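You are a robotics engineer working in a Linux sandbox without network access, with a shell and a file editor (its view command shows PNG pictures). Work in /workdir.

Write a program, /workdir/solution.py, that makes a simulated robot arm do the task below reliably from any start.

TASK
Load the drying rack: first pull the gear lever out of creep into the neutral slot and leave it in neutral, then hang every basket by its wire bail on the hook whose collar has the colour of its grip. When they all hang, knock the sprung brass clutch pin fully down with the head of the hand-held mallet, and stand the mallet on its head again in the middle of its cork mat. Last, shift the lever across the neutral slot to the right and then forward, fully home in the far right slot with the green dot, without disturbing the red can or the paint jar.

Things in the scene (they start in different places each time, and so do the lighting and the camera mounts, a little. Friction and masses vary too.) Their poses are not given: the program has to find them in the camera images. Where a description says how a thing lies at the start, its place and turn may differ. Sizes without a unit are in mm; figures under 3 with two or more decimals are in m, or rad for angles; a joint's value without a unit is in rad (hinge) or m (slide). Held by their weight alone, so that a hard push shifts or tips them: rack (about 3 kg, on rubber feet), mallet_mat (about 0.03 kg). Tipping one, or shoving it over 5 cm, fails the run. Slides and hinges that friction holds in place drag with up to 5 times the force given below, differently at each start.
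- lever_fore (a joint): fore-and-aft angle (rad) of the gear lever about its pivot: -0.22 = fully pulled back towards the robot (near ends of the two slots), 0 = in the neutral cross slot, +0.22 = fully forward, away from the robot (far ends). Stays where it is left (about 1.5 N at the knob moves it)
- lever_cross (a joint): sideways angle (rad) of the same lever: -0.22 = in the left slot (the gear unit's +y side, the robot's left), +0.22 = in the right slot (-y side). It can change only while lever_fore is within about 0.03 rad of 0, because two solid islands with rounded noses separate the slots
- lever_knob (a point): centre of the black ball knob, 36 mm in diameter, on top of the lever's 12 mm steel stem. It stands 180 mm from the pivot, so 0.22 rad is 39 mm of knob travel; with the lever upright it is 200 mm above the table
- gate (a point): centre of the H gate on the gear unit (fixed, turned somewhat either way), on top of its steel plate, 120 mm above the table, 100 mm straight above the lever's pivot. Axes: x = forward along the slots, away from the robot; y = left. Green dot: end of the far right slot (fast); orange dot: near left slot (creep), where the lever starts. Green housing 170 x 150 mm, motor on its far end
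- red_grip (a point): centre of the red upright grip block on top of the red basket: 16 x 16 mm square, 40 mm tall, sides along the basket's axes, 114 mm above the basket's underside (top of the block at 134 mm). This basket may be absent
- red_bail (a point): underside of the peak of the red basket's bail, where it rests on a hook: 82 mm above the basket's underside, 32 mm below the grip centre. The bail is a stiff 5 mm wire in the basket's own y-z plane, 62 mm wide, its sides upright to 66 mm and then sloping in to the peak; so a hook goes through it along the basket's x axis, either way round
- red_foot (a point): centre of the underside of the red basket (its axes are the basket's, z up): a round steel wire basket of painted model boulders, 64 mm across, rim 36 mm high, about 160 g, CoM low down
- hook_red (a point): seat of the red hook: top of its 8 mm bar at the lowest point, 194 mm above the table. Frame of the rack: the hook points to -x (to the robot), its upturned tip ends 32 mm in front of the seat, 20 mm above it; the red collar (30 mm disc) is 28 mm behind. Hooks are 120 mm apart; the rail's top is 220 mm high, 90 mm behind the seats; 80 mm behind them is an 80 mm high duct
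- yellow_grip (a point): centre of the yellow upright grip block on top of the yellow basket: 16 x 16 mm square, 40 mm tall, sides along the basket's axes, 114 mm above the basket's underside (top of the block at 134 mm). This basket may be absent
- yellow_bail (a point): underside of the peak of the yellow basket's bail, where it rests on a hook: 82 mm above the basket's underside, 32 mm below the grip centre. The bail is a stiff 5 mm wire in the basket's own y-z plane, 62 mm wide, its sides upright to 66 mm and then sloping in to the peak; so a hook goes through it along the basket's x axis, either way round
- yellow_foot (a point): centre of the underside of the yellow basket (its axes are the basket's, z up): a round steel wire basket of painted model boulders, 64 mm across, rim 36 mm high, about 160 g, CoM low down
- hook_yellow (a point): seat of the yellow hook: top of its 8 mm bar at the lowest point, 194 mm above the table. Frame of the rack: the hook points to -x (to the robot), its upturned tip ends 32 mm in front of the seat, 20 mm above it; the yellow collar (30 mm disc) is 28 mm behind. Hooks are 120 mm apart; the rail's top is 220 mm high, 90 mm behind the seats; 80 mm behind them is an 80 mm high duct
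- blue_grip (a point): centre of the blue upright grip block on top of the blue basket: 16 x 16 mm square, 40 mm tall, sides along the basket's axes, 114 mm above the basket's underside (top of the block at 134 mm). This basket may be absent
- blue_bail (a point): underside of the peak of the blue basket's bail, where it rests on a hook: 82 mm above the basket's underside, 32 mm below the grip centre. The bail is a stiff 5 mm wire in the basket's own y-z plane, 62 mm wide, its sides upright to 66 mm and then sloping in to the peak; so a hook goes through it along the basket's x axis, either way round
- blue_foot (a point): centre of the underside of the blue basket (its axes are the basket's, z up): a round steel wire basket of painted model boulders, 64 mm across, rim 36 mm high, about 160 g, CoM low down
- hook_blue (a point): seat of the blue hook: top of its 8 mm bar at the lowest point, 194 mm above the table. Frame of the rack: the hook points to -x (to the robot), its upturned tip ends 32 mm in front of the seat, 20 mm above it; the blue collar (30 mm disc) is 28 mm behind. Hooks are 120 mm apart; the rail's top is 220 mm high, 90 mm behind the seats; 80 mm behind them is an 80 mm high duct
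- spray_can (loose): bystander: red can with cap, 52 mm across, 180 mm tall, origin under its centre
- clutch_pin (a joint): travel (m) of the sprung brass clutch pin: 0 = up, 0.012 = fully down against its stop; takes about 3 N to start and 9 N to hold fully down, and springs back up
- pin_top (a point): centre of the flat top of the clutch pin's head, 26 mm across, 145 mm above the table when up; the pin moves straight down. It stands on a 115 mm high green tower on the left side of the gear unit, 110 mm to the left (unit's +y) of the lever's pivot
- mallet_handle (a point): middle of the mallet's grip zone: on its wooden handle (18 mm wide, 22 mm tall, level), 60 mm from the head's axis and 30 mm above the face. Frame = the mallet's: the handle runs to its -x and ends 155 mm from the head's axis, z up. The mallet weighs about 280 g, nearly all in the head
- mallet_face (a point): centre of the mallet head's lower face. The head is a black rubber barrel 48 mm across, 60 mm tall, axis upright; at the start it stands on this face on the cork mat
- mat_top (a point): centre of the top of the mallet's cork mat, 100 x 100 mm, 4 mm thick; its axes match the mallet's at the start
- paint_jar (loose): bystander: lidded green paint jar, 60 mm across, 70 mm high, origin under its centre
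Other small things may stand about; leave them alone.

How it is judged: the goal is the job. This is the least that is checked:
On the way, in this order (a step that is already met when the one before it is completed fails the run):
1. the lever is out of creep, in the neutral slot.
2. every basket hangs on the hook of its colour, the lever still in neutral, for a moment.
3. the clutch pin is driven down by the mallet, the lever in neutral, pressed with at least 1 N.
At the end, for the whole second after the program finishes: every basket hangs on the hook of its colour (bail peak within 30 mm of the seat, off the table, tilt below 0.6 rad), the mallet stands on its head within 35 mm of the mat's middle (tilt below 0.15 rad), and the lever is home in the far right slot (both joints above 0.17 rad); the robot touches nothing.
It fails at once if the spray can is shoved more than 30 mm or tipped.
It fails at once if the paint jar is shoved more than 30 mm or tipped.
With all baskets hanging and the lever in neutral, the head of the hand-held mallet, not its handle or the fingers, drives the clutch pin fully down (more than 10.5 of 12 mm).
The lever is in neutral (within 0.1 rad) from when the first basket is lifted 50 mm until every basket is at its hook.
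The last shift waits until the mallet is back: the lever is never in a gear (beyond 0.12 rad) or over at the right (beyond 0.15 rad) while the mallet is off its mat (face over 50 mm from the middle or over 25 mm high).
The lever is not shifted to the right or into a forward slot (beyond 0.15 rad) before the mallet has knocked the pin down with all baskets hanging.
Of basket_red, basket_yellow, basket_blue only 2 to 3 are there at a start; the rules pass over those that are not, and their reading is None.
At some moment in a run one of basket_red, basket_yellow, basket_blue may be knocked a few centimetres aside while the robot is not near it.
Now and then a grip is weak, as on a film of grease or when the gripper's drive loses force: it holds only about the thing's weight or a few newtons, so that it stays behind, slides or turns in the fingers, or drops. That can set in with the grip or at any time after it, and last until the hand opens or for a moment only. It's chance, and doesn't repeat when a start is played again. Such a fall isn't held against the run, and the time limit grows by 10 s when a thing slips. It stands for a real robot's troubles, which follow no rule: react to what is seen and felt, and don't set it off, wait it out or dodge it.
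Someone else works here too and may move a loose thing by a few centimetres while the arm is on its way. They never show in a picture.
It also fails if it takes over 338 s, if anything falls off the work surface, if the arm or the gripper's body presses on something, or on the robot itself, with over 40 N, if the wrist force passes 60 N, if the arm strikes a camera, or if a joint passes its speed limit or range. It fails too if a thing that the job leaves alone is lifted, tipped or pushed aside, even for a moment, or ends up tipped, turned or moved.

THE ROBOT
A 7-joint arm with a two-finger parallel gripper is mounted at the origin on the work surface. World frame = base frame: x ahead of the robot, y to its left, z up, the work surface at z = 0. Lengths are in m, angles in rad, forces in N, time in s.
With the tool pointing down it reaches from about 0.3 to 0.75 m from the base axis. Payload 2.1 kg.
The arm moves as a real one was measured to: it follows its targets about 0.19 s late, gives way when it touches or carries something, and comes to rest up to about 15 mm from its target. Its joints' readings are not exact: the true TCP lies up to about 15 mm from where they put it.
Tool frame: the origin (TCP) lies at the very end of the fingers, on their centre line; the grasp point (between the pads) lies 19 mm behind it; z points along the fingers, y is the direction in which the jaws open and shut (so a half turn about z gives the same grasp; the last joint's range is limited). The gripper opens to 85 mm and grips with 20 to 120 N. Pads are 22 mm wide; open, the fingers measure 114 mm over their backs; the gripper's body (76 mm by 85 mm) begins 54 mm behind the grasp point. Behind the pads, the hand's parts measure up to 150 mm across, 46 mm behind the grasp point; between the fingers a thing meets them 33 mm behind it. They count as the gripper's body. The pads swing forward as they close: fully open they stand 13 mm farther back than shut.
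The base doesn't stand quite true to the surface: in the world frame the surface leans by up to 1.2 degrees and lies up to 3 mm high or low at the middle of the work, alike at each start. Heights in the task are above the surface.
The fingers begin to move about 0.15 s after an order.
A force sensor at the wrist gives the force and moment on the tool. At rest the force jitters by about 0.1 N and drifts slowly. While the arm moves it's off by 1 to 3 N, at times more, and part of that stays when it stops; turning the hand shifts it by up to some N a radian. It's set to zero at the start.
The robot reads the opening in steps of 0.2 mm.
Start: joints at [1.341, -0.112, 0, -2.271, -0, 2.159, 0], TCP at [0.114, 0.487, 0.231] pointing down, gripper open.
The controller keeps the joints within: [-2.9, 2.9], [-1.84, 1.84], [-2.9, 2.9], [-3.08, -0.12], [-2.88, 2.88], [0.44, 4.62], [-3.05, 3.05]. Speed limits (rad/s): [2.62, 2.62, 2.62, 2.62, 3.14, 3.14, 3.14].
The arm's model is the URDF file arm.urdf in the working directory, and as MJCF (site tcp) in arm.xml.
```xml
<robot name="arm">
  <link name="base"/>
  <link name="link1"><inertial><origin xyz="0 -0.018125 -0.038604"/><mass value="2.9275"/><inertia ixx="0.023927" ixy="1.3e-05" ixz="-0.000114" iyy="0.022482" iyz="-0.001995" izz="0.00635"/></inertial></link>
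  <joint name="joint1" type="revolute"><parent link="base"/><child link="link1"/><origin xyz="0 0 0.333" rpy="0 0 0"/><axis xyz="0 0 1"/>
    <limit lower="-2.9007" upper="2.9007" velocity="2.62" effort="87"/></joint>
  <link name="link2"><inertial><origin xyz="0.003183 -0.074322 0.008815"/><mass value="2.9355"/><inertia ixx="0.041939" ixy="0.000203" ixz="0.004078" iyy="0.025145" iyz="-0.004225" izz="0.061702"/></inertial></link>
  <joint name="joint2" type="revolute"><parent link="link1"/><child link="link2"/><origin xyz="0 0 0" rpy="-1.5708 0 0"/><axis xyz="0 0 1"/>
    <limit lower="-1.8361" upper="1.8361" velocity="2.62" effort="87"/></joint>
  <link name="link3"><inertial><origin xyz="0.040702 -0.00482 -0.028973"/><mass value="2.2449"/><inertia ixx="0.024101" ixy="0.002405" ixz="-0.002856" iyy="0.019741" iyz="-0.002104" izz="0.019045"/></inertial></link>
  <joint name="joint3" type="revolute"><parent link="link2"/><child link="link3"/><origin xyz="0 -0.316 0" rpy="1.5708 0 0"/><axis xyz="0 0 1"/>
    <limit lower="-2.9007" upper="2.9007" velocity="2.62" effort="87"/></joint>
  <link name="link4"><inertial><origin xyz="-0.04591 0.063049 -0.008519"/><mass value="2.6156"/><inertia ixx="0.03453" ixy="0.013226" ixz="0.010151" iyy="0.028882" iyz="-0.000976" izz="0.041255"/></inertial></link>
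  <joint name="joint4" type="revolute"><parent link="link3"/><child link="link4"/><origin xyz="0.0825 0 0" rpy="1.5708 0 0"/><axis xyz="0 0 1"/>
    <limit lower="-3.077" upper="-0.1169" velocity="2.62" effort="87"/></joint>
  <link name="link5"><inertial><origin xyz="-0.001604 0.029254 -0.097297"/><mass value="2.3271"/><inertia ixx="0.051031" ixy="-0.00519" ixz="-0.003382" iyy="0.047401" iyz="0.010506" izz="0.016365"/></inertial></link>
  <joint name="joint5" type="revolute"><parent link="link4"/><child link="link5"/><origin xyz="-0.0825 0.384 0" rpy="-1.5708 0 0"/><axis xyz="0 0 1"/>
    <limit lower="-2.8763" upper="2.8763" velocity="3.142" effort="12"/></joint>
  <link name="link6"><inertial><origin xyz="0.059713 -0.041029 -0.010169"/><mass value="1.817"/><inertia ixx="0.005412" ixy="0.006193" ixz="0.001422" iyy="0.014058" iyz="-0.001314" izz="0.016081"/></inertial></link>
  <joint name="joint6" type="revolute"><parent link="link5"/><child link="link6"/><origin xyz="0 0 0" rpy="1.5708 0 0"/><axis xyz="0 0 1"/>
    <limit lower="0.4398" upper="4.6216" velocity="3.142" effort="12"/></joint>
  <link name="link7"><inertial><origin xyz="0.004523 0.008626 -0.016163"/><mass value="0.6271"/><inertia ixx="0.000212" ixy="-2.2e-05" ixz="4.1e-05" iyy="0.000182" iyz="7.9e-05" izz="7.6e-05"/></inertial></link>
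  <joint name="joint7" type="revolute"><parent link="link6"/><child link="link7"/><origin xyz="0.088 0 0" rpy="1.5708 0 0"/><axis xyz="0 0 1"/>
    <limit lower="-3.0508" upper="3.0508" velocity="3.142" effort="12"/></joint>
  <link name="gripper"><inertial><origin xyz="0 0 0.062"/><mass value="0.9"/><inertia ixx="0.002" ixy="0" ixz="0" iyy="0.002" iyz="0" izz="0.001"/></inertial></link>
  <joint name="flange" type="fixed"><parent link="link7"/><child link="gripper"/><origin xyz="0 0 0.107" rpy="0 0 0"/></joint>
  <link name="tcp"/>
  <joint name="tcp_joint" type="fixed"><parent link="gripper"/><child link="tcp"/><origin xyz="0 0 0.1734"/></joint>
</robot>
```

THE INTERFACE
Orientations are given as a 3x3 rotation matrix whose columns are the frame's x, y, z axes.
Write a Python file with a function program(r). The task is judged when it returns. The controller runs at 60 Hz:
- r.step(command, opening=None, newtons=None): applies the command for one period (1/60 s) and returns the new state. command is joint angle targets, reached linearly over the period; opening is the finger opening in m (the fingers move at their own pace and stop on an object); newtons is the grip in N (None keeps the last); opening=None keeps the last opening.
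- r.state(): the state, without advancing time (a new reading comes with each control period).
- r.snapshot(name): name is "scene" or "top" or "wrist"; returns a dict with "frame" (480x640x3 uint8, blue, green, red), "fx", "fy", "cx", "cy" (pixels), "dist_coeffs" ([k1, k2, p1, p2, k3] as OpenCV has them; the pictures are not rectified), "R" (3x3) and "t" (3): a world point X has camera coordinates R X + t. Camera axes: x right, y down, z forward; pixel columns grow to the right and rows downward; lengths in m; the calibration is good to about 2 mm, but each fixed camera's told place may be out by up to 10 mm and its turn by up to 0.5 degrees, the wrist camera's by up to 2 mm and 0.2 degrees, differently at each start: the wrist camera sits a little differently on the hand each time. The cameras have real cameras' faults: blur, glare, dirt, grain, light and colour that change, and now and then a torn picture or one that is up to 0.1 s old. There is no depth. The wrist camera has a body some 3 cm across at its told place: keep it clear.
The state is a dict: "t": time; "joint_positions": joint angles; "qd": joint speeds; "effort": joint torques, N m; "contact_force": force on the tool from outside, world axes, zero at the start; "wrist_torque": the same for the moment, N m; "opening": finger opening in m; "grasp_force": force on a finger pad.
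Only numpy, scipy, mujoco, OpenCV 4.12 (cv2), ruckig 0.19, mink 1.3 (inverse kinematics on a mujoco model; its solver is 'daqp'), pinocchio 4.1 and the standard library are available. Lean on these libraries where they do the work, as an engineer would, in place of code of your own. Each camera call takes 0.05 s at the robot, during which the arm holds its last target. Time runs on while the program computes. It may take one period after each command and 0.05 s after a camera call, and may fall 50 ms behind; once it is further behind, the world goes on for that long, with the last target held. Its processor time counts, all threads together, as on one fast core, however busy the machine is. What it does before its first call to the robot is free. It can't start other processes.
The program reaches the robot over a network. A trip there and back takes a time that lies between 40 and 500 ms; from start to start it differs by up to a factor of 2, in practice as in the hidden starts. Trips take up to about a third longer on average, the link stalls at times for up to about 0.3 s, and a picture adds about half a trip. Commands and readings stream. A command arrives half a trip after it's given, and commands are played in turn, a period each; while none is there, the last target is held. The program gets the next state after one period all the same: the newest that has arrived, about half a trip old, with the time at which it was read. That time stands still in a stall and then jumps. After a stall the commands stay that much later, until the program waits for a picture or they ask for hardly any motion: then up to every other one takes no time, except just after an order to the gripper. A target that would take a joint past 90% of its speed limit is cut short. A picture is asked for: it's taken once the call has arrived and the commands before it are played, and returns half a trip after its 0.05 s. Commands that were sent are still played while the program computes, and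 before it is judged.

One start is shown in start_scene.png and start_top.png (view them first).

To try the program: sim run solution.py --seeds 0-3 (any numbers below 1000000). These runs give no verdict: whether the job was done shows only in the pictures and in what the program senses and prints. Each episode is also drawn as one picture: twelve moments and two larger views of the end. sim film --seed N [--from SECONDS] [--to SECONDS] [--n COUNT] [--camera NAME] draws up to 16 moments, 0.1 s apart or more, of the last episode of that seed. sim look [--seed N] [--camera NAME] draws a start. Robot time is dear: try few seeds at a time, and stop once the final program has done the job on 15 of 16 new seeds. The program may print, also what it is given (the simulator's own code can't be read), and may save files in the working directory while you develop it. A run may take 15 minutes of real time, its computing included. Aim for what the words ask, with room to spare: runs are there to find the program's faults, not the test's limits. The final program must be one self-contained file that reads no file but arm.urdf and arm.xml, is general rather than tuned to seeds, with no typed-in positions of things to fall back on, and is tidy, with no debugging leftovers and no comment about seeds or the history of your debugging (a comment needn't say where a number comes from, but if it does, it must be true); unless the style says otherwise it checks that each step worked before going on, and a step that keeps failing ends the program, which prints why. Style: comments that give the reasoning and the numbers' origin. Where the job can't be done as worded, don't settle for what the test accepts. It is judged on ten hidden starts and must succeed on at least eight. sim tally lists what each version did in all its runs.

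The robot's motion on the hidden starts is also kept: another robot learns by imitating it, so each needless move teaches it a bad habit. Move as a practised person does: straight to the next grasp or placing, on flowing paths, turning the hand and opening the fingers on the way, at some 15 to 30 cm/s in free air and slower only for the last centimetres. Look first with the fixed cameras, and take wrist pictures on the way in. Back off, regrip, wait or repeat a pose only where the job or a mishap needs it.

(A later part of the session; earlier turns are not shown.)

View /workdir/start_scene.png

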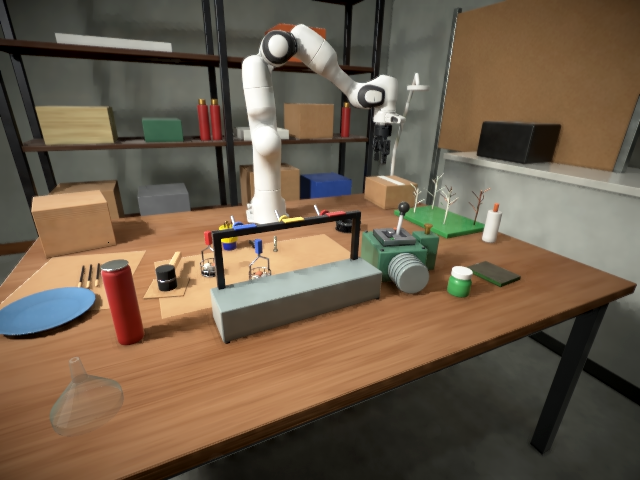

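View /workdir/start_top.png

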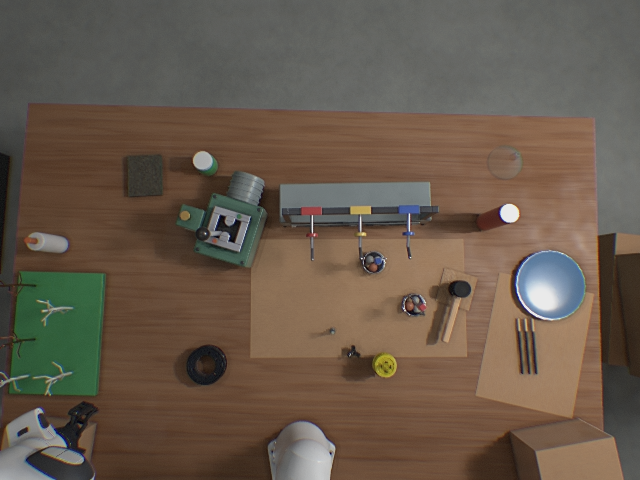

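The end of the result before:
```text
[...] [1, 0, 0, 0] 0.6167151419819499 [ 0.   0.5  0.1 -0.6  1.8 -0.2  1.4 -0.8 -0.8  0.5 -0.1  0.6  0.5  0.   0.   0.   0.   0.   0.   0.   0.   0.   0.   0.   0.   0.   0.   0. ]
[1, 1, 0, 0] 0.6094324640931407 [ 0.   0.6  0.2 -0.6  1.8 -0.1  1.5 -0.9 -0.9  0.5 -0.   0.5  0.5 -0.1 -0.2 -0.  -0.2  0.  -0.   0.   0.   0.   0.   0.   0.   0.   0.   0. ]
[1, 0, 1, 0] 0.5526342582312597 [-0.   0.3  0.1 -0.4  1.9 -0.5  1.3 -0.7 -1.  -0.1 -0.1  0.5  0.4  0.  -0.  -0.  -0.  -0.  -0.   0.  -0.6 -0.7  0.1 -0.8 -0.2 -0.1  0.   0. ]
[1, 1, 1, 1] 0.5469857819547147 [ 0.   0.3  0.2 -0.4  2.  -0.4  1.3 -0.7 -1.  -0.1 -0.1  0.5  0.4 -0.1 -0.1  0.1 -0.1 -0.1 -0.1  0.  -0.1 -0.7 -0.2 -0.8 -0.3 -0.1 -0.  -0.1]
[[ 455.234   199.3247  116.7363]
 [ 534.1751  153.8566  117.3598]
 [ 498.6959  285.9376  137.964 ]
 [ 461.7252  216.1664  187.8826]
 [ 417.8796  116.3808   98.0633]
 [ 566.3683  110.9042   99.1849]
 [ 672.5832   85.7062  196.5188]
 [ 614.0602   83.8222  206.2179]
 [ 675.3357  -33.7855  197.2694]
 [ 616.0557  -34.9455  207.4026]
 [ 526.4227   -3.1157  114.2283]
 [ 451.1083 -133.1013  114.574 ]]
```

```bash
cd /workdir; cat > dev/z.py <<'E'
import pickle,cv2,numpy as np
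log,pics=pickle.load(open('data/survey.pkl','rb'))
W=[p['frame'] for p in pics if p['name']=='wrist']
def c(i,x,y,s): return cv2.convertScaleAbs(cv2.resize(W[i][y:y+s,x:x+s],(600,600),interpolation=cv2.INTER_CUBIC),alpha=1.4)
cv2.imwrite('m1.png',np.vstack([np.hstack([c(7,90,180,220),c(16,250,310,170),c(14,260,110,190)]),np.hstack([c(15,30,120,300),c(12,90,230,170),c(13,0,40,290)])]))
E
python dev/z.py; python - <<'E'
import mink,inspect
print(inspect.signature(mink.solve_ik),inspect.signature(mink.FrameTask),inspect.signature(mink.PostureTask),inspect.signature(mink.ConfigurationLimit))
E
```

View /workdir/m1.png

```text
(configuration: mink.configuration.Configuration, tasks: Sequence[mink.tasks.task.BaseTask], dt: float, solver: str, damping: float = 1e-12, safety_break: bool = False, limits: Optional[Sequence[mink.limits.limit.Limit]] = None, constraints: Optional[Sequence[mink.tasks.task.Task]] = None, **kwargs) -> numpy.ndarray (frame_name: 'str | int', frame_type: 'str', position_cost: 'npt.ArrayLike', orientation_cost: 'npt.ArrayLike', gain: 'float' = 1.0, lm_damping: 'float' = 0.0) (model: 'mujoco.MjModel', cost: 'npt.ArrayLike', gain: 'float' = 1.0, lm_damping: 'float' = 0.0) (model: mujoco._structs.MjModel, gain: float = 0.95, min_distance_from_limits: float = 0.0)
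```

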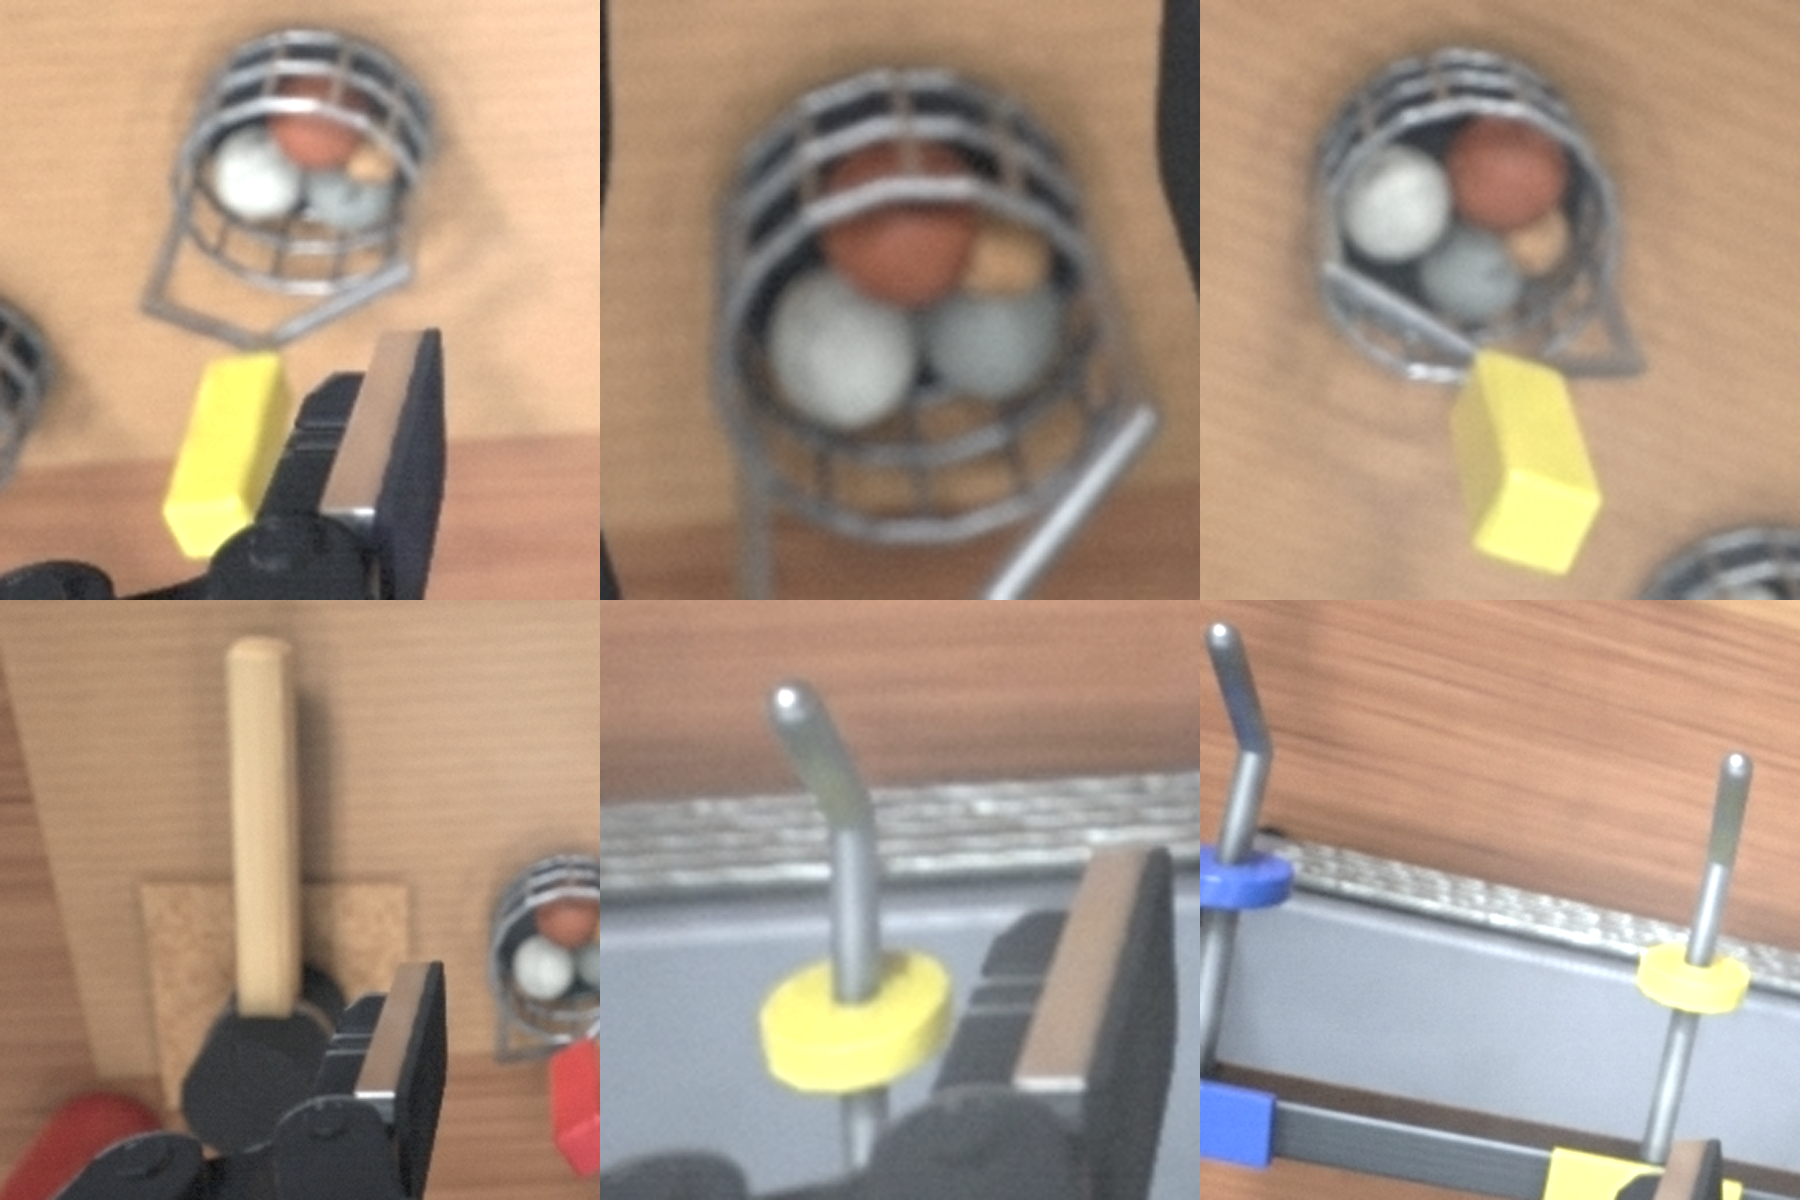

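```bash
cd /workdir; mkdir -p src; cat > src/a_head.py <<'E'
"""Load the drying rack, knock the clutch pin down and shift the gear lever home.

Things are found by fitting the outlines of simple models to the pictures. Every fit feeds one
Kalman filter that holds the things' poses together with the errors of the joint readings, of the
camera mounts and of the base, so each wrist picture also sharpens all that was seen before.
The arm is soft, so its targets lead the wanted path by what friction, damping and load hold back.

Poses are 4x4 matrices in the frame of the work surface. Units are m, rad, N and s unless noted.
"""
import itertools

import cv2
import mink
import mujoco
import numpy as np
from scipy.interpolate import BSpline
from scipy.linalg import block_diag
from scipy.ndimage import gaussian_filter1d
from scipy.optimize import minimize
from scipy.spatial.transform import Rotation, Slerp

MM = 0.001
DT = 1 / 60
UP = np.array([0.0, 0.0, 1.0])
COLOURS = ('red', 'yellow', 'blue')


class Failure(Exception):
    """A step that keeps failing; it ends the program."""


# ---------------------------------------------------------------------------------- poses

def pose(xyz=(0, 0, 0), turn=(0, 0, 0)):
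    """Pose from a position and a rotation vector."""
    T = np.eye(4)
    T[:3, :3] = cv2.Rodrigues(np.array(turn, float))[0]
    T[:3, 3] = xyz
    return T


def inverse(T):
    return np.linalg.inv(T)


def apply(T, points):
    return np.asarray(points) @ T[:3, :3].T + T[:3, 3]


def shifted(T, by):
    return pose(by) @ T


def yaw_of(T):
    """Heading read from the y axis, which stays level when a frame pitches."""
    return np.arctan2(-T[0, 1], T[1, 1])


def tilt_of(T):
    return np.arccos(np.clip(T[2, 2], -1, 1))


def upright(xyz, yaw):
    return pose(xyz, (0, 0, yaw))


def pitched(angle):
    return pose(turn=(0, angle, 0))


def adjoint(T):
    """Takes a small motion (shift, turn) from the frame T to T's parent."""
    R, (x, y, z) = T[:3, :3], T[:3, 3]
    A = np.zeros((6, 6))
    A[:3, :3] = A[3:, 3:] = R
    A[:3, 3:] = np.array([[0, -z, y], [z, 0, -x], [-y, x, 0]]) @ R
    return A


E
cat > src/b_models.py <<'E'
# --------------------------------------------------------------------------------- models
# Sizes are in mm. They come from the task where it gives them; the rest (gate plate, dots, bolts,
# rail, tags, duct) were measured in pictures.

class Part:
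    """Convex part. `cue` names the picture feature that is higher inside its outline than outside."""

    def __init__(self, cue, corners, hides=False):
        self.cue, self.corners, self.hides = cue, np.array(corners, float) * MM, hides


def box(x, y, z):
    return list(itertools.product(*(np.atleast_1d(side) for side in (x, y, z))))


def disc(centre, radius, thickness=0.0, axis=2):
    a = np.linspace(0, 2 * np.pi, 32, endpoint=False)
    faces = [np.c_[radius * np.cos(a), radius * np.sin(a), np.full(len(a), h)]
             for h in {-thickness / 2, thickness / 2}]
    return np.roll(np.vstack(faces), axis - 2, axis=1) + centre


def ball(centre, radius, count=300):
    z = (np.arange(count) + 0.5) * 2 / count - 1
    a = np.arange(count) * np.pi * (3 - np.sqrt(5))
    return radius * np.c_[np.sqrt(1 - z * z) * np.cos(a), np.sqrt(1 - z * z) * np.sin(a), z] + centre


def rod(a, b, radius):
    return np.vstack([ball(a, radius, 40), ball(b, radius, 40)])


# Gear unit: origin on the table under the lever's pivot.
PIVOT = np.array([0, 0, 20]) * MM
PIN_TOP = np.array([0, 110, 145]) * MM
KNOB = np.array([0, 0, 180]) * MM  # in the lever's frame, whose origin is the pivot
GEAR_PARTS = [
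    Part('not green', box((-51, 51), (-51, 51), 120)),
    Part('dark', box((-31, 31), (-31, 31), 120)),
    Part('warm', disc((-41, 22, 120.5), 7)),
    Part('green', disc((41, -22, 120.5), 7)),
    Part('warm', disc((0, 110, 141), 13, 8), hides=True),
    Part('green', box((-85, 85), (-75, 75), 97)),
    *[Part('not green', disc((x, y, 101), 5.5)) for x in (-75, 75) for y in (-65, 65)],
]
LEVER_PARTS = [Part('any', ball(KNOB / MM, 18))]

# Rack: origin on the table under the middle hook's seat, hooks pointing to -x.
HOOK_Y = {'red': 120, 'yellow': 0, 'blue': -120}
SEAT_Z = 194
RACK_PARTS = [
    *[Part(c, disc((28, y, 198), 15, 8, axis=0), hides=True) for c, y in HOOK_Y.items()],
    *[Part(c, box((79, 101), (y - 25, y + 25), (220, 222)), hides=True) for c, y in HOOK_Y.items()],
    *[Part('any', rod((-32, y, 210), (0, y, 190), 4)) for y in HOOK_Y.values()],
    *[Part('any', rod((0, y, 190), (85, y, 211), 4)) for y in HOOK_Y.values()],
    Part('dark', box((82, 98), (-190, 190), (204, 220))),
    Part('cool', box((80, 170), (-190, 190), (5, 80))),
]

# Basket: origin under its middle. The first part is the grip block.
GRIP = np.array([0, 0, 114]) * MM
BAIL = np.array([0, 0, 82]) * MM
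BASKET_PARTS = {c: [
    Part(c, box((-8, 8), (-8, 8), (94, 134)), hides=True),
    Part('cool', disc((0, 0, 19), 33, 36)),
    *[Part('any', rod((0, y, 38), (0, y, 66), 2.5)) for y in (-31, 31)],
    *[Part('any', rod((0, y, 66), (0, 0, 84.5), 2.5)) for y in (-31, 31)],
] for c in COLOURS}

# Mallet: origin in the middle of its lower face. The first part is the head.
MAT_HEIGHT = 4 * MM
MALLET_PARTS = [
    Part('black', disc((0, 0, 30), 23.5, 58)),
    Part('any', np.vstack([disc((-90, 0, z), 9, 130, axis=0) for z in (28, 32)]), hides=True),
]
MAT_PARTS = [Part('any', box((-50, 50), (-50, 50), 0))]
CAN_PARTS = [Part('red', disc((0, 0, 85), 26, 170)), Part('cool', disc((0, 0, 178), 23), hides=True)]
JAR_PARTS = [Part('green', disc((0, 0, 28), 30, 56)), Part('light', disc((0, 0, 64), 27, 12), hides=True)]


def finger_hulls(opening):
    """Pads and linkages in the tool frame, drawn a little large: what they hide is not looked at."""
    y, tip = opening / MM / 2 - 1.5, -pad_setback(opening) / MM
    pad = box((-13, 13), (y, y + 11), tip + 2) + box((-15, 15), (y, y + 24), tip - 40)
    links = box((-18, 18), (y - 1, y + 30), tip - 42) + box((-22, 22), (0, 80), -90)
    return [np.array(hull) * (1, side, 1) * MM for hull in (pad, links) for side in (-1, 1)]


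def pad_setback(opening):
    """The pads swing on an arc and stand 13 mm farther back when fully open (85 mm)."""
    return 13 * MM * (opening / 0.085) ** 2.5


E
cat > src/c_belief.py <<'E'
# --------------------------------------------------------------------------------- belief

class Body:
    """A frame known relative to its parent (None is the surface), with six error states."""

    def __init__(self, parent, local, states, parts=()):
        self.parent, self.local, self.states, self.parts = parent, local, states, parts

    @property
    def T(self):
        return self.local if self.parent is None else self.parent.T @ self.local


class Belief:
    """Error-state Kalman filter over the arm's calibration, the cameras and the things."""

    # Spread of the joint zero errors; with the arm's reach they give about the stated 15 mm.
    ZERO_SPREAD = np.array([0.008, 0.008, 0.008, 0.008, 0.014, 0.014, 0.014])
    SAG_SPREAD = 2e-4  # rad of unread give per N m of gravity torque

    def __init__(self):
        self.model = mujoco.MjModel.from_xml_path('arm.xml')
        self.data = mujoco.MjData(self.model)
        self.calibration = np.zeros(8)
        self.P = np.diag(np.r_[self.ZERO_SPREAD, self.SAG_SPREAD] ** 2)
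        self.bodies = []
        # The surface leans up to 1.2 degrees and lies up to 3 mm off at the middle of the reach.
        middle = pose((0.5, 0, 0))
        lean = self.add(None, middle, (0, 0, 2 * MM, 0.011, 0.011, 0))
        self.base = self.add(lean, inverse(middle), np.zeros(6))
        self.hand = Body(self.base, np.eye(4), slice(0, 8))
        self.hand_twists = np.zeros((6, 8))

    def add(self, parent, local, spread, parts=()):
        body = Body(parent, local, slice(len(self.P), len(self.P) + 6), parts)
        self.P = block_diag(self.P, np.diag(np.square(spread)))
        self.bodies.append(body)
        return body

    def reset(self, body, T, spread, parent=None):
        """Forget what was known of a body, because it may have moved or changed its parent."""
        body.parent = parent
        body.local = T if parent is None else inverse(parent.T) @ T
        self.P[body.states] = self.P[:, body.states] = 0
        self.P[body.states, body.states] = np.diag(np.square(spread))

    def joint_error(self, gravity):
        """True joint angles less their readings."""
        return self.calibration[:7] - self.calibration[7] * gravity

    def set_joints(self, reading):
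        m, d = self.model, self.data
        d.qpos[:] = reading
        mujoco.mj_forward(m, d)
        gravity = d.qfrc_bias.copy()
        d.qpos[:] += self.joint_error(gravity)
        mujoco.mj_kinematics(m, d)
        self.hand.local = pose(d.site_xpos[0])
        self.hand.local[:3, :3] = d.site_xmat[0].reshape(3, 3)
        axes = np.c_[np.cross(d.xanchor, d.xaxis), d.xaxis].T
        self.hand_twists = np.c_[axes, -axes @ gravity]

    def _twists(self, body):
        """Motion of a body in the surface frame for a unit error in each state."""
        H = np.zeros((6, len(self.P)))
        while body is not None:
            H[:, body.states] = adjoint(self.base.T) @ self.hand_twists if body is self.hand else adjoint(body.T)
            body = body.parent
        return H

    def expect(self, body, camera):
        """Jacobian and covariance of a body's pose, in its own frame, as a camera will see it."""
        H = adjoint(inverse(body.T)) @ (self._twists(body) - self._twists(camera))
        model_error = np.diag(np.square([0.7 * MM] * 3 + [0.005] * 3))
        return H, H @ self.P @ H.T + model_error

    def update(self, body, camera, fit):
        H, S = self.expect(body, camera)
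        gain = self.P @ H.T @ np.linalg.inv(S)
        change = gain @ offset(body.T, camera.T @ fit.in_camera)
        self.P = self.P - gain @ (S - np.linalg.inv(np.linalg.inv(S) + fit.information)) @ gain.T
        self.calibration += change[:8]
        for other in self.bodies:
            other.local = other.local @ pose(*change[other.states].reshape(2, 3))


def offset(A, B):
    """Shift and turn from pose A to pose B, in A's frame."""
    D = inverse(A) @ B
    return np.r_[D[:3, 3], cv2.Rodrigues(D[:3, :3])[0].ravel()]


E
cat > src/d_vision.py <<'E'
# --------------------------------------------------------------------------------- vision

# The table and the paper are brown, so each colour cue is made to stay near zero on brown and grey.
CUES = {
    'red': lambda b, g, r: np.maximum(r - g - np.abs(g - b), 0),
    'yellow': lambda b, g, r: np.maximum(np.minimum(r, g) - b - 1.5 * np.abs(r - g), 0),
    'blue': lambda b, g, r: np.maximum(b - np.maximum(r, g), 0),
    'green': lambda b, g, r: 2 * np.maximum(g - r, 0),
    'not green': lambda b, g, r: r + b - 2 * g,
    'warm': lambda b, g, r: r - b,
    'cool': lambda b, g, r: b - r,
    'black': lambda b, g, r: -r,
    'dark': lambda b, g, r: -g,
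    'light': lambda b, g, r: b,
}


class Fit:
    """A model laid on a picture. Scores run from 0 (no edges where expected) to 1."""

    def __init__(self, T, in_camera, information, part_scores, score):
        self.T, self.in_camera, self.information = T, in_camera, information
        self.part_scores, self.score = part_scores, score


class View:
    """One rectified picture, and the fitting of models to its edges."""

    def __init__(self, picture, camera):
        self.camera = camera
        self.focal = np.array([picture['fx'], picture['fy']])
        self.centre = np.array([picture['cx'], picture['cy']])
        K = np.array([[picture['fx'], 0, picture['cx']], [0, picture['fy'], picture['cy']], [0, 0, 1]])
        self.size = np.array(picture['frame'].shape[1::-1])
        source = cv2.initUndistortRectifyMap(K, np.array(picture['dist_coeffs']), None, K, self.size, cv2.CV_32FC2)[0]
        frame = cv2.remap(picture['frame'], source, None, cv2.INTER_LINEAR, borderMode=cv2.BORDER_REPLICATE)
        self.channels = cv2.split(cv2.GaussianBlur(frame.astype(np.float32), (0, 0), 0.8))
        self.clear = cv2.inRange(source, (2, 2), (self.size - 3).tolist())
        self.edge_maps = {}

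    def project(self, in_camera):
        return in_camera[:, :2] / np.maximum(in_camera[:, 2:], 0.01) * self.focal + self.centre

    def hide(self, T, hulls):
        """Leave out what lies behind these convex hulls."""
        for corners in hulls:
            pixels = self.project(apply(inverse(self.camera.T) @ T, corners))
            cv2.fillConvexPoly(self.clear, cv2.convexHull(pixels.astype(np.int32)), 0)

    def edges(self, cue):
        """A cue's gradient, as it is and squashed to length 1 where it stands well above the grain.

        The cue 'any' has no sign: its vectors are held at twice their angle.
        """
        if cue not in self.edge_maps:
            images = self.channels if cue == 'any' else [CUES[cue](*self.channels)]
            slopes = [(cv2.Sobel(i, -1, 1, 0, scale=1 / 8), cv2.Sobel(i, -1, 0, 1, scale=1 / 8)) for i in images]
            x, y = slopes[0]
            if cue == 'any':
                x, y = sum(u * u - v * v for u, v in slopes), sum(2 * u * v for u, v in slopes)
                root = np.sqrt(cv2.magnitude(x, y)) + 1e-3
                x, y = x / root, y / root
            length = cv2.magnitude(x, y)
            floor = (8 if cue in COLOURS else 3) + 2 * float(np.median(length[::8, ::8]))
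            squash = 1 / np.sqrt(length * length + floor * floor)
            self.edge_maps[cue] = cv2.merge([x, y]), cv2.merge([x * squash, y * squash]), floor
        return self.edge_maps[cue]

    def outline(self, parts, T, cull=True):
        """Points along the parts' outlines: (part, model points, pixels, inward normals) for each part."""
        to_camera = inverse(self.camera.T) @ T
        rims, screens = [], []
        for part in parts:
            corners = apply(to_camera, part.corners)
            pixels = self.project(corners)
            loop = cv2.convexHull(pixels.astype(np.float32), returnPoints=False).ravel()
            following = np.roll(loop, -1)
            sides = pixels[following] - pixels[loop]
            lengths = np.hypot(*sides.T) + 1e-9
            normals = sides[:, ::-1] * (-1, 1) / lengths[:, None]
            ends = np.cumsum(lengths)
            count = int(np.clip(1.6 * np.sqrt(ends[-1]), 10, 48))
            along = (np.arange(count) + 0.5) * ends[-1] / count
            k = np.searchsorted(ends, along)
            back = ((ends[k] - along) / lengths[k])[:, None]
            rims.append((part, back * part.corners[loop[k]] + (1 - back) * part.corners[following[k]], normals[k]))
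            if part.hides:
                screens.append((part, corners[:, 2].mean(), normals, (normals * pixels[loop]).sum(1)))
        result = []
        for part, points, normals in rims:
            in_camera = apply(to_camera, points)
            pixels = self.project(in_camera)
            seen = in_camera[:, 2] > 0.05
            if cull:
                u, v = np.clip(pixels, 0, self.size - 1).astype(int).T
                seen &= (self.clear[v, u] > 0) & ((pixels > 2) & (pixels < self.size - 3)).all(1)
            for screen, depth, walls, levels in screens:
                if screen is not part:
                    seen &= (in_camera[:, 2] < depth) | (pixels @ walls.T < levels - 1).any(1)
            if seen.any():
                result.append((part, points[seen], pixels[seen], normals[seen]))
        return result

    @staticmethod
    def _direction(cue, normals):
        x, y = normals.T
        return (np.c_[x * x - y * y, 2 * x * y] if cue == 'any' else normals).astype(np.float32)

    def sweep(self, parts, T, reach, count=1):
        """Slide the outline over the picture by up to `reach` (m); the best places as (score, pose)."""
        middle = apply(T, parts[0].corners.mean(0))
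        in_camera = apply(inverse(self.camera.T), middle)
        radius = int(np.clip(reach * self.focal[0] / max(in_camera[2], 0.05), 2, 200))
        side = 2 * radius + 1
        total, points = np.zeros((side, side), np.float32), 0
        for part, _, pixels, normals in self.outline(parts, T, cull=False):
            unit = self.edges(part.cue)[1]
            for (u, v), way in zip(np.rint(pixels).astype(int) - radius, self._direction(part.cue, normals)):
                u0, v0 = max(u, 0), max(v, 0)
                u1, v1 = min(u + side, self.size[0]), min(v + side, self.size[1])
                if u1 > u0 and v1 > v0:
                    total[v0 - v:v1 - v, u0 - u:u1 - u] += cv2.transform(unit[v0:v1, u0:u1], way[None])
            points += len(pixels)
        total = cv2.GaussianBlur(total, (0, 0), 0.7) / max(points, 1)
        found, eye = [], self.camera.T[:3, 3]
        for _ in range(count):
            _, score, _, peak = cv2.minMaxLoc(total)
            cv2.circle(total, peak, 8, -1, -1)
            sight = self.camera.T[:3, :3] @ (in_camera + np.r_[np.subtract(peak, radius) / self.focal * in_camera[2], 0])
            if sight[2] < -0.4 * np.linalg.norm(sight):  # seen from above, so its height fixes its depth
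                sight *= (middle[2] - eye[2]) / sight[2]
            found.append((score, shifted(T, eye + sight - middle)))
        return found

    def _nearest_edges(self, parts, T, span):
        """For each outline point the best edge within `span` pixels across the outline."""
        steps = np.arange(-span, span + 0.1, 0.25)
        rows = []
        for part, points, pixels, normals in self.outline(parts, T):
            gradient, _, floor = self.edges(part.cue)
            lines = (pixels[:, None] + steps[:, None] * normals[:, None]).astype(np.float32)
            profile = np.einsum('ijk,ik->ij', cv2.remap(gradient, lines, None, cv2.INTER_CUBIC),
                                self._direction(part.cue, normals))
            best = np.argmax(profile * (1 - 0.3 * (steps / span) ** 2), axis=1)
            strength = np.maximum(profile[np.arange(len(best)), best], 0)
            rows.append((points, pixels + steps[best, None] * normals, normals,
                         strength / np.hypot(strength, floor), np.full(len(best), parts.index(part))))
        return [np.concatenate(column) for column in zip(*rows)]

    def refine(self, parts, T, expected, covariance):
        """Robust Gauss-Newton fit from T, held to the expected pose by its covariance.

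        Blur and glare grow or shrink every outline alike; a seventh unknown takes that up.
        """
        prior = block_diag(np.linalg.inv(covariance), 1 / 0.7 ** 2)
        x = np.r_[offset(expected, T), 0]
        to_camera = inverse(self.camera.T) @ expected
        for span in (5, 3, 2, 1.5):
            edges = self._nearest_edges(parts, expected @ pose(x[:3], x[3:6]), span)
            if not edges:
                return Fit(T, inverse(self.camera.T) @ T, np.zeros((6, 6)), np.zeros(len(parts)), 0.0)
            points, targets, normals, strength, owner = edges
            for _ in range(3):
                turned = apply(pose(turn=x[3:6]), points)
                X = apply(to_camera, turned + x[:3])
                miss = ((targets - self.project(X)) * normals).sum(1) - x[6]
                across = normals * self.focal / X[:, 2:]
                pull = np.c_[across, -(across * X[:, :2]).sum(1) / X[:, 2]] @ to_camera[:3, :3]
                J = np.c_[pull, np.cross(turned, pull), np.ones(len(X))]
                weighted = J.T * (0.7 * strength ** 2 / (1 + (miss / (0.5 * span)) ** 2))
                normal = weighted @ J
                x += np.linalg.solve(normal + prior, weighted @ miss - prior @ x)
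        information = normal[:6, :6] - np.outer(normal[6, :6], normal[6, :6]) / (normal[6, 6] + prior[6, 6])
        match = strength * np.exp(-0.5 * (miss / 1.5) ** 2)
        part_scores = np.bincount(owner, match, len(parts)) / np.maximum(np.bincount(owner, None, len(parts)), 4)
        moved = pose(x[:3], x[3:6])
        return Fit(expected @ moved, to_camera @ moved, information, part_scores, match.sum() / max(len(match), 16))


E
cat > dev/common.py <<'E'
import pickle,glob,time,sys
src=''.join(open(f).read() for f in sorted(glob.glob('/workdir/src/*.py')))
exec(compile(src,'/workdir/solution.py','exec'))
open('/workdir/solution.py','w').write(src)
np.set_printoptions(precision=3,suppress=True,linewidth=190)
def draw(img,view,parts,T,k=1,col=(0,255,0)):
    for part,_,px,n in view.outline(parts,T):
        for p,q in zip((px+.5)*k-.5,n):
            t=np.array([-q[1],q[0]])*k*.9
            cv2.line(img,tuple(((p-t)*16).astype(int).tolist()),tuple(((p+t)*16).astype(int).tolist()),col,1,cv2.LINE_AA,4)
def canvas(view,k=1):
    I=cv2.resize(cv2.merge(view.channels),None,fx=k,fy=k,interpolation=cv2.INTER_CUBIC).clip(0,255).astype(np.uint8)
    cv2.drawContours(I,cv2.findContours(cv2.resize(view.clear,None,fx=k,fy=k),cv2.RETR_LIST,1)[0],-1,(255,0,255),1);return I
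def sheet(L,n,f):
    L=list(L)
    while len(L)%n:L.append(L[0]*0)
    cv2.imwrite(f,np.vstack([np.hstack(L[i:i+n]) for i in range(0,len(L),n)]))
def told(p):
    T=np.eye(4);T[:3,:3]=p['R'];T[:3,3]=p['t'];return inverse(T)
def show(T): return '%s r%s'%(np.round(T[:3,3]*1e3,1),np.round(cv2.Rodrigues(T[:3,:3])[0].ravel(),3))
E
cat > dev/t1.py <<'E'
exec(open('/workdir/dev/common.py').read())
log,pics=pickle.load(open('data/survey.pkl','rb'))
W=[p for p in pics if p['name']=='wrist']
B=Belief();top=B.add(B.base,told(pics[0]),[.006]*3+[.005]*3)
B.set_joints(W[0]['state']['joint_positions']);wr=B.add(B.hand,inverse(B.hand.local)@told(W[0]),[.0012]*3+[.002]*3)
sp=[.03,.03,.0005,.003,.003,.5]
O={'gear':B.add(None,upright((.489,.188,0),0),sp,GEAR_PARTS),'rack':B.add(None,upright((.64,-.02,0),0),sp,RACK_PARTS),
'blue':B.add(None,upright((.522,.01,0),-.7),sp,BASKET_PARTS['blue']),'yellow':B.add(None,upright((.446,-.119,0),.1),sp,BASKET_PARTS['yellow']),'red':B.add(None,upright((.527,-.245,0),.6),sp,BASKET_PARTS['red']),
'mallet':B.add(None,upright((.561,-.355,.004),-.07),sp,MALLET_PARTS),'mat':B.add(None,upright((.561,-.355,.004),-.07),sp,MAT_PARTS)}
O['lever']=B.add(O['gear'],pose(PIVOT,(-.22,-.22,0)),[0,0,0,.02,.02,0],LEVER_PARTS)
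def do(p,cam,names,k=2):
    B.set_joints(p['state']['joint_positions']);t=time.process_time();v=View(p,cam)
    if cam is wr:v.hide(B.hand.T,finger_hulls(p['state']['opening']))
    I=canvas(v,k)
    for n in names:
        b=O[n];t=time.process_time();s,T=v.sweep(b.parts,b.T,.03 if n in('gear',) else .008)[0];f=v.refine(b.parts,T,b.T,B.expect(b,cam)[1]);draw(I,v,b.parts,f.T,k)
        print(n,'%.2f %.2f'%(s,f.score),offset(b.T,f.T)*1e3,f.part_scores.round(1),'%.3f'%(time.process_time()-t));B.update(b,cam,f);B.set_joints(p['state']['joint_positions'])
        if cam is wr:FITS.append((n,p,f.in_camera))
    return I
FITS=[]
cv2.setNumThreads(1)
cv2.imwrite('m2.png',do(pics[0],top,list(O),5)[700:1650,850:2400])
G=['gear','lever']
L=[do(W[i],wr,n) for i,n in [(2,G),(0,G),(1,G),(3,G),(4,G),(5,G+['blue','rack']),(6,['blue']),(7,['yellow','blue']),(9,['gear','rack','blue']),(11,['rack']),(12,['rack']),(13,['rack']),(14,['red']),(15,['mallet','mat','red'])]]
print(B.calibration*1e3,[show(b.local) for b in B.bodies])
sheet([L[i][200:,:1000] for i in (0,7,10,13)],2,'m1.png')
pickle.dump(FITS,open('data/fits0.pkl','wb'))
E
python dev/t1.py
```

View /workdir/m1.png

View /workdir/m2.png

```text
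Traceback (most recent call last):
  File "/workdir/dev/t1.py", line 22, in <module>
    cv2.imwrite('m2.png',do(pics[0],top,list(O),5)[700:1650,850:2400])
                         ~~^^^^^^^^^^^^^^^^^^^^^^^
  File "/workdir/dev/t1.py", line 12, in do
    B.set_joints(p['state']['joint_positions']);t=time.process_time();v=View(p,cam)
                                                                        ~~~~^^^^^^^
  File "/workdir/solution.py", line 302, in __init__
    self.clear = cv2.inRange(source, (2, 2), (self.size - 3).tolist())
                 ~~~~~~~~~~~^^^^^^^^^^^^^^^^^^^^^^^^^^^^^^^^^^^^^^^^^^
cv2.error: OpenCV(4.12.0) :-1: error: (-5:Bad argument) in function 'inRange'
> Overload resolution failed:
>  - upperb is not a numpy array, neither a scalar
>  - Expected Ptr<cv::UMat> for argument 'upperb'
```

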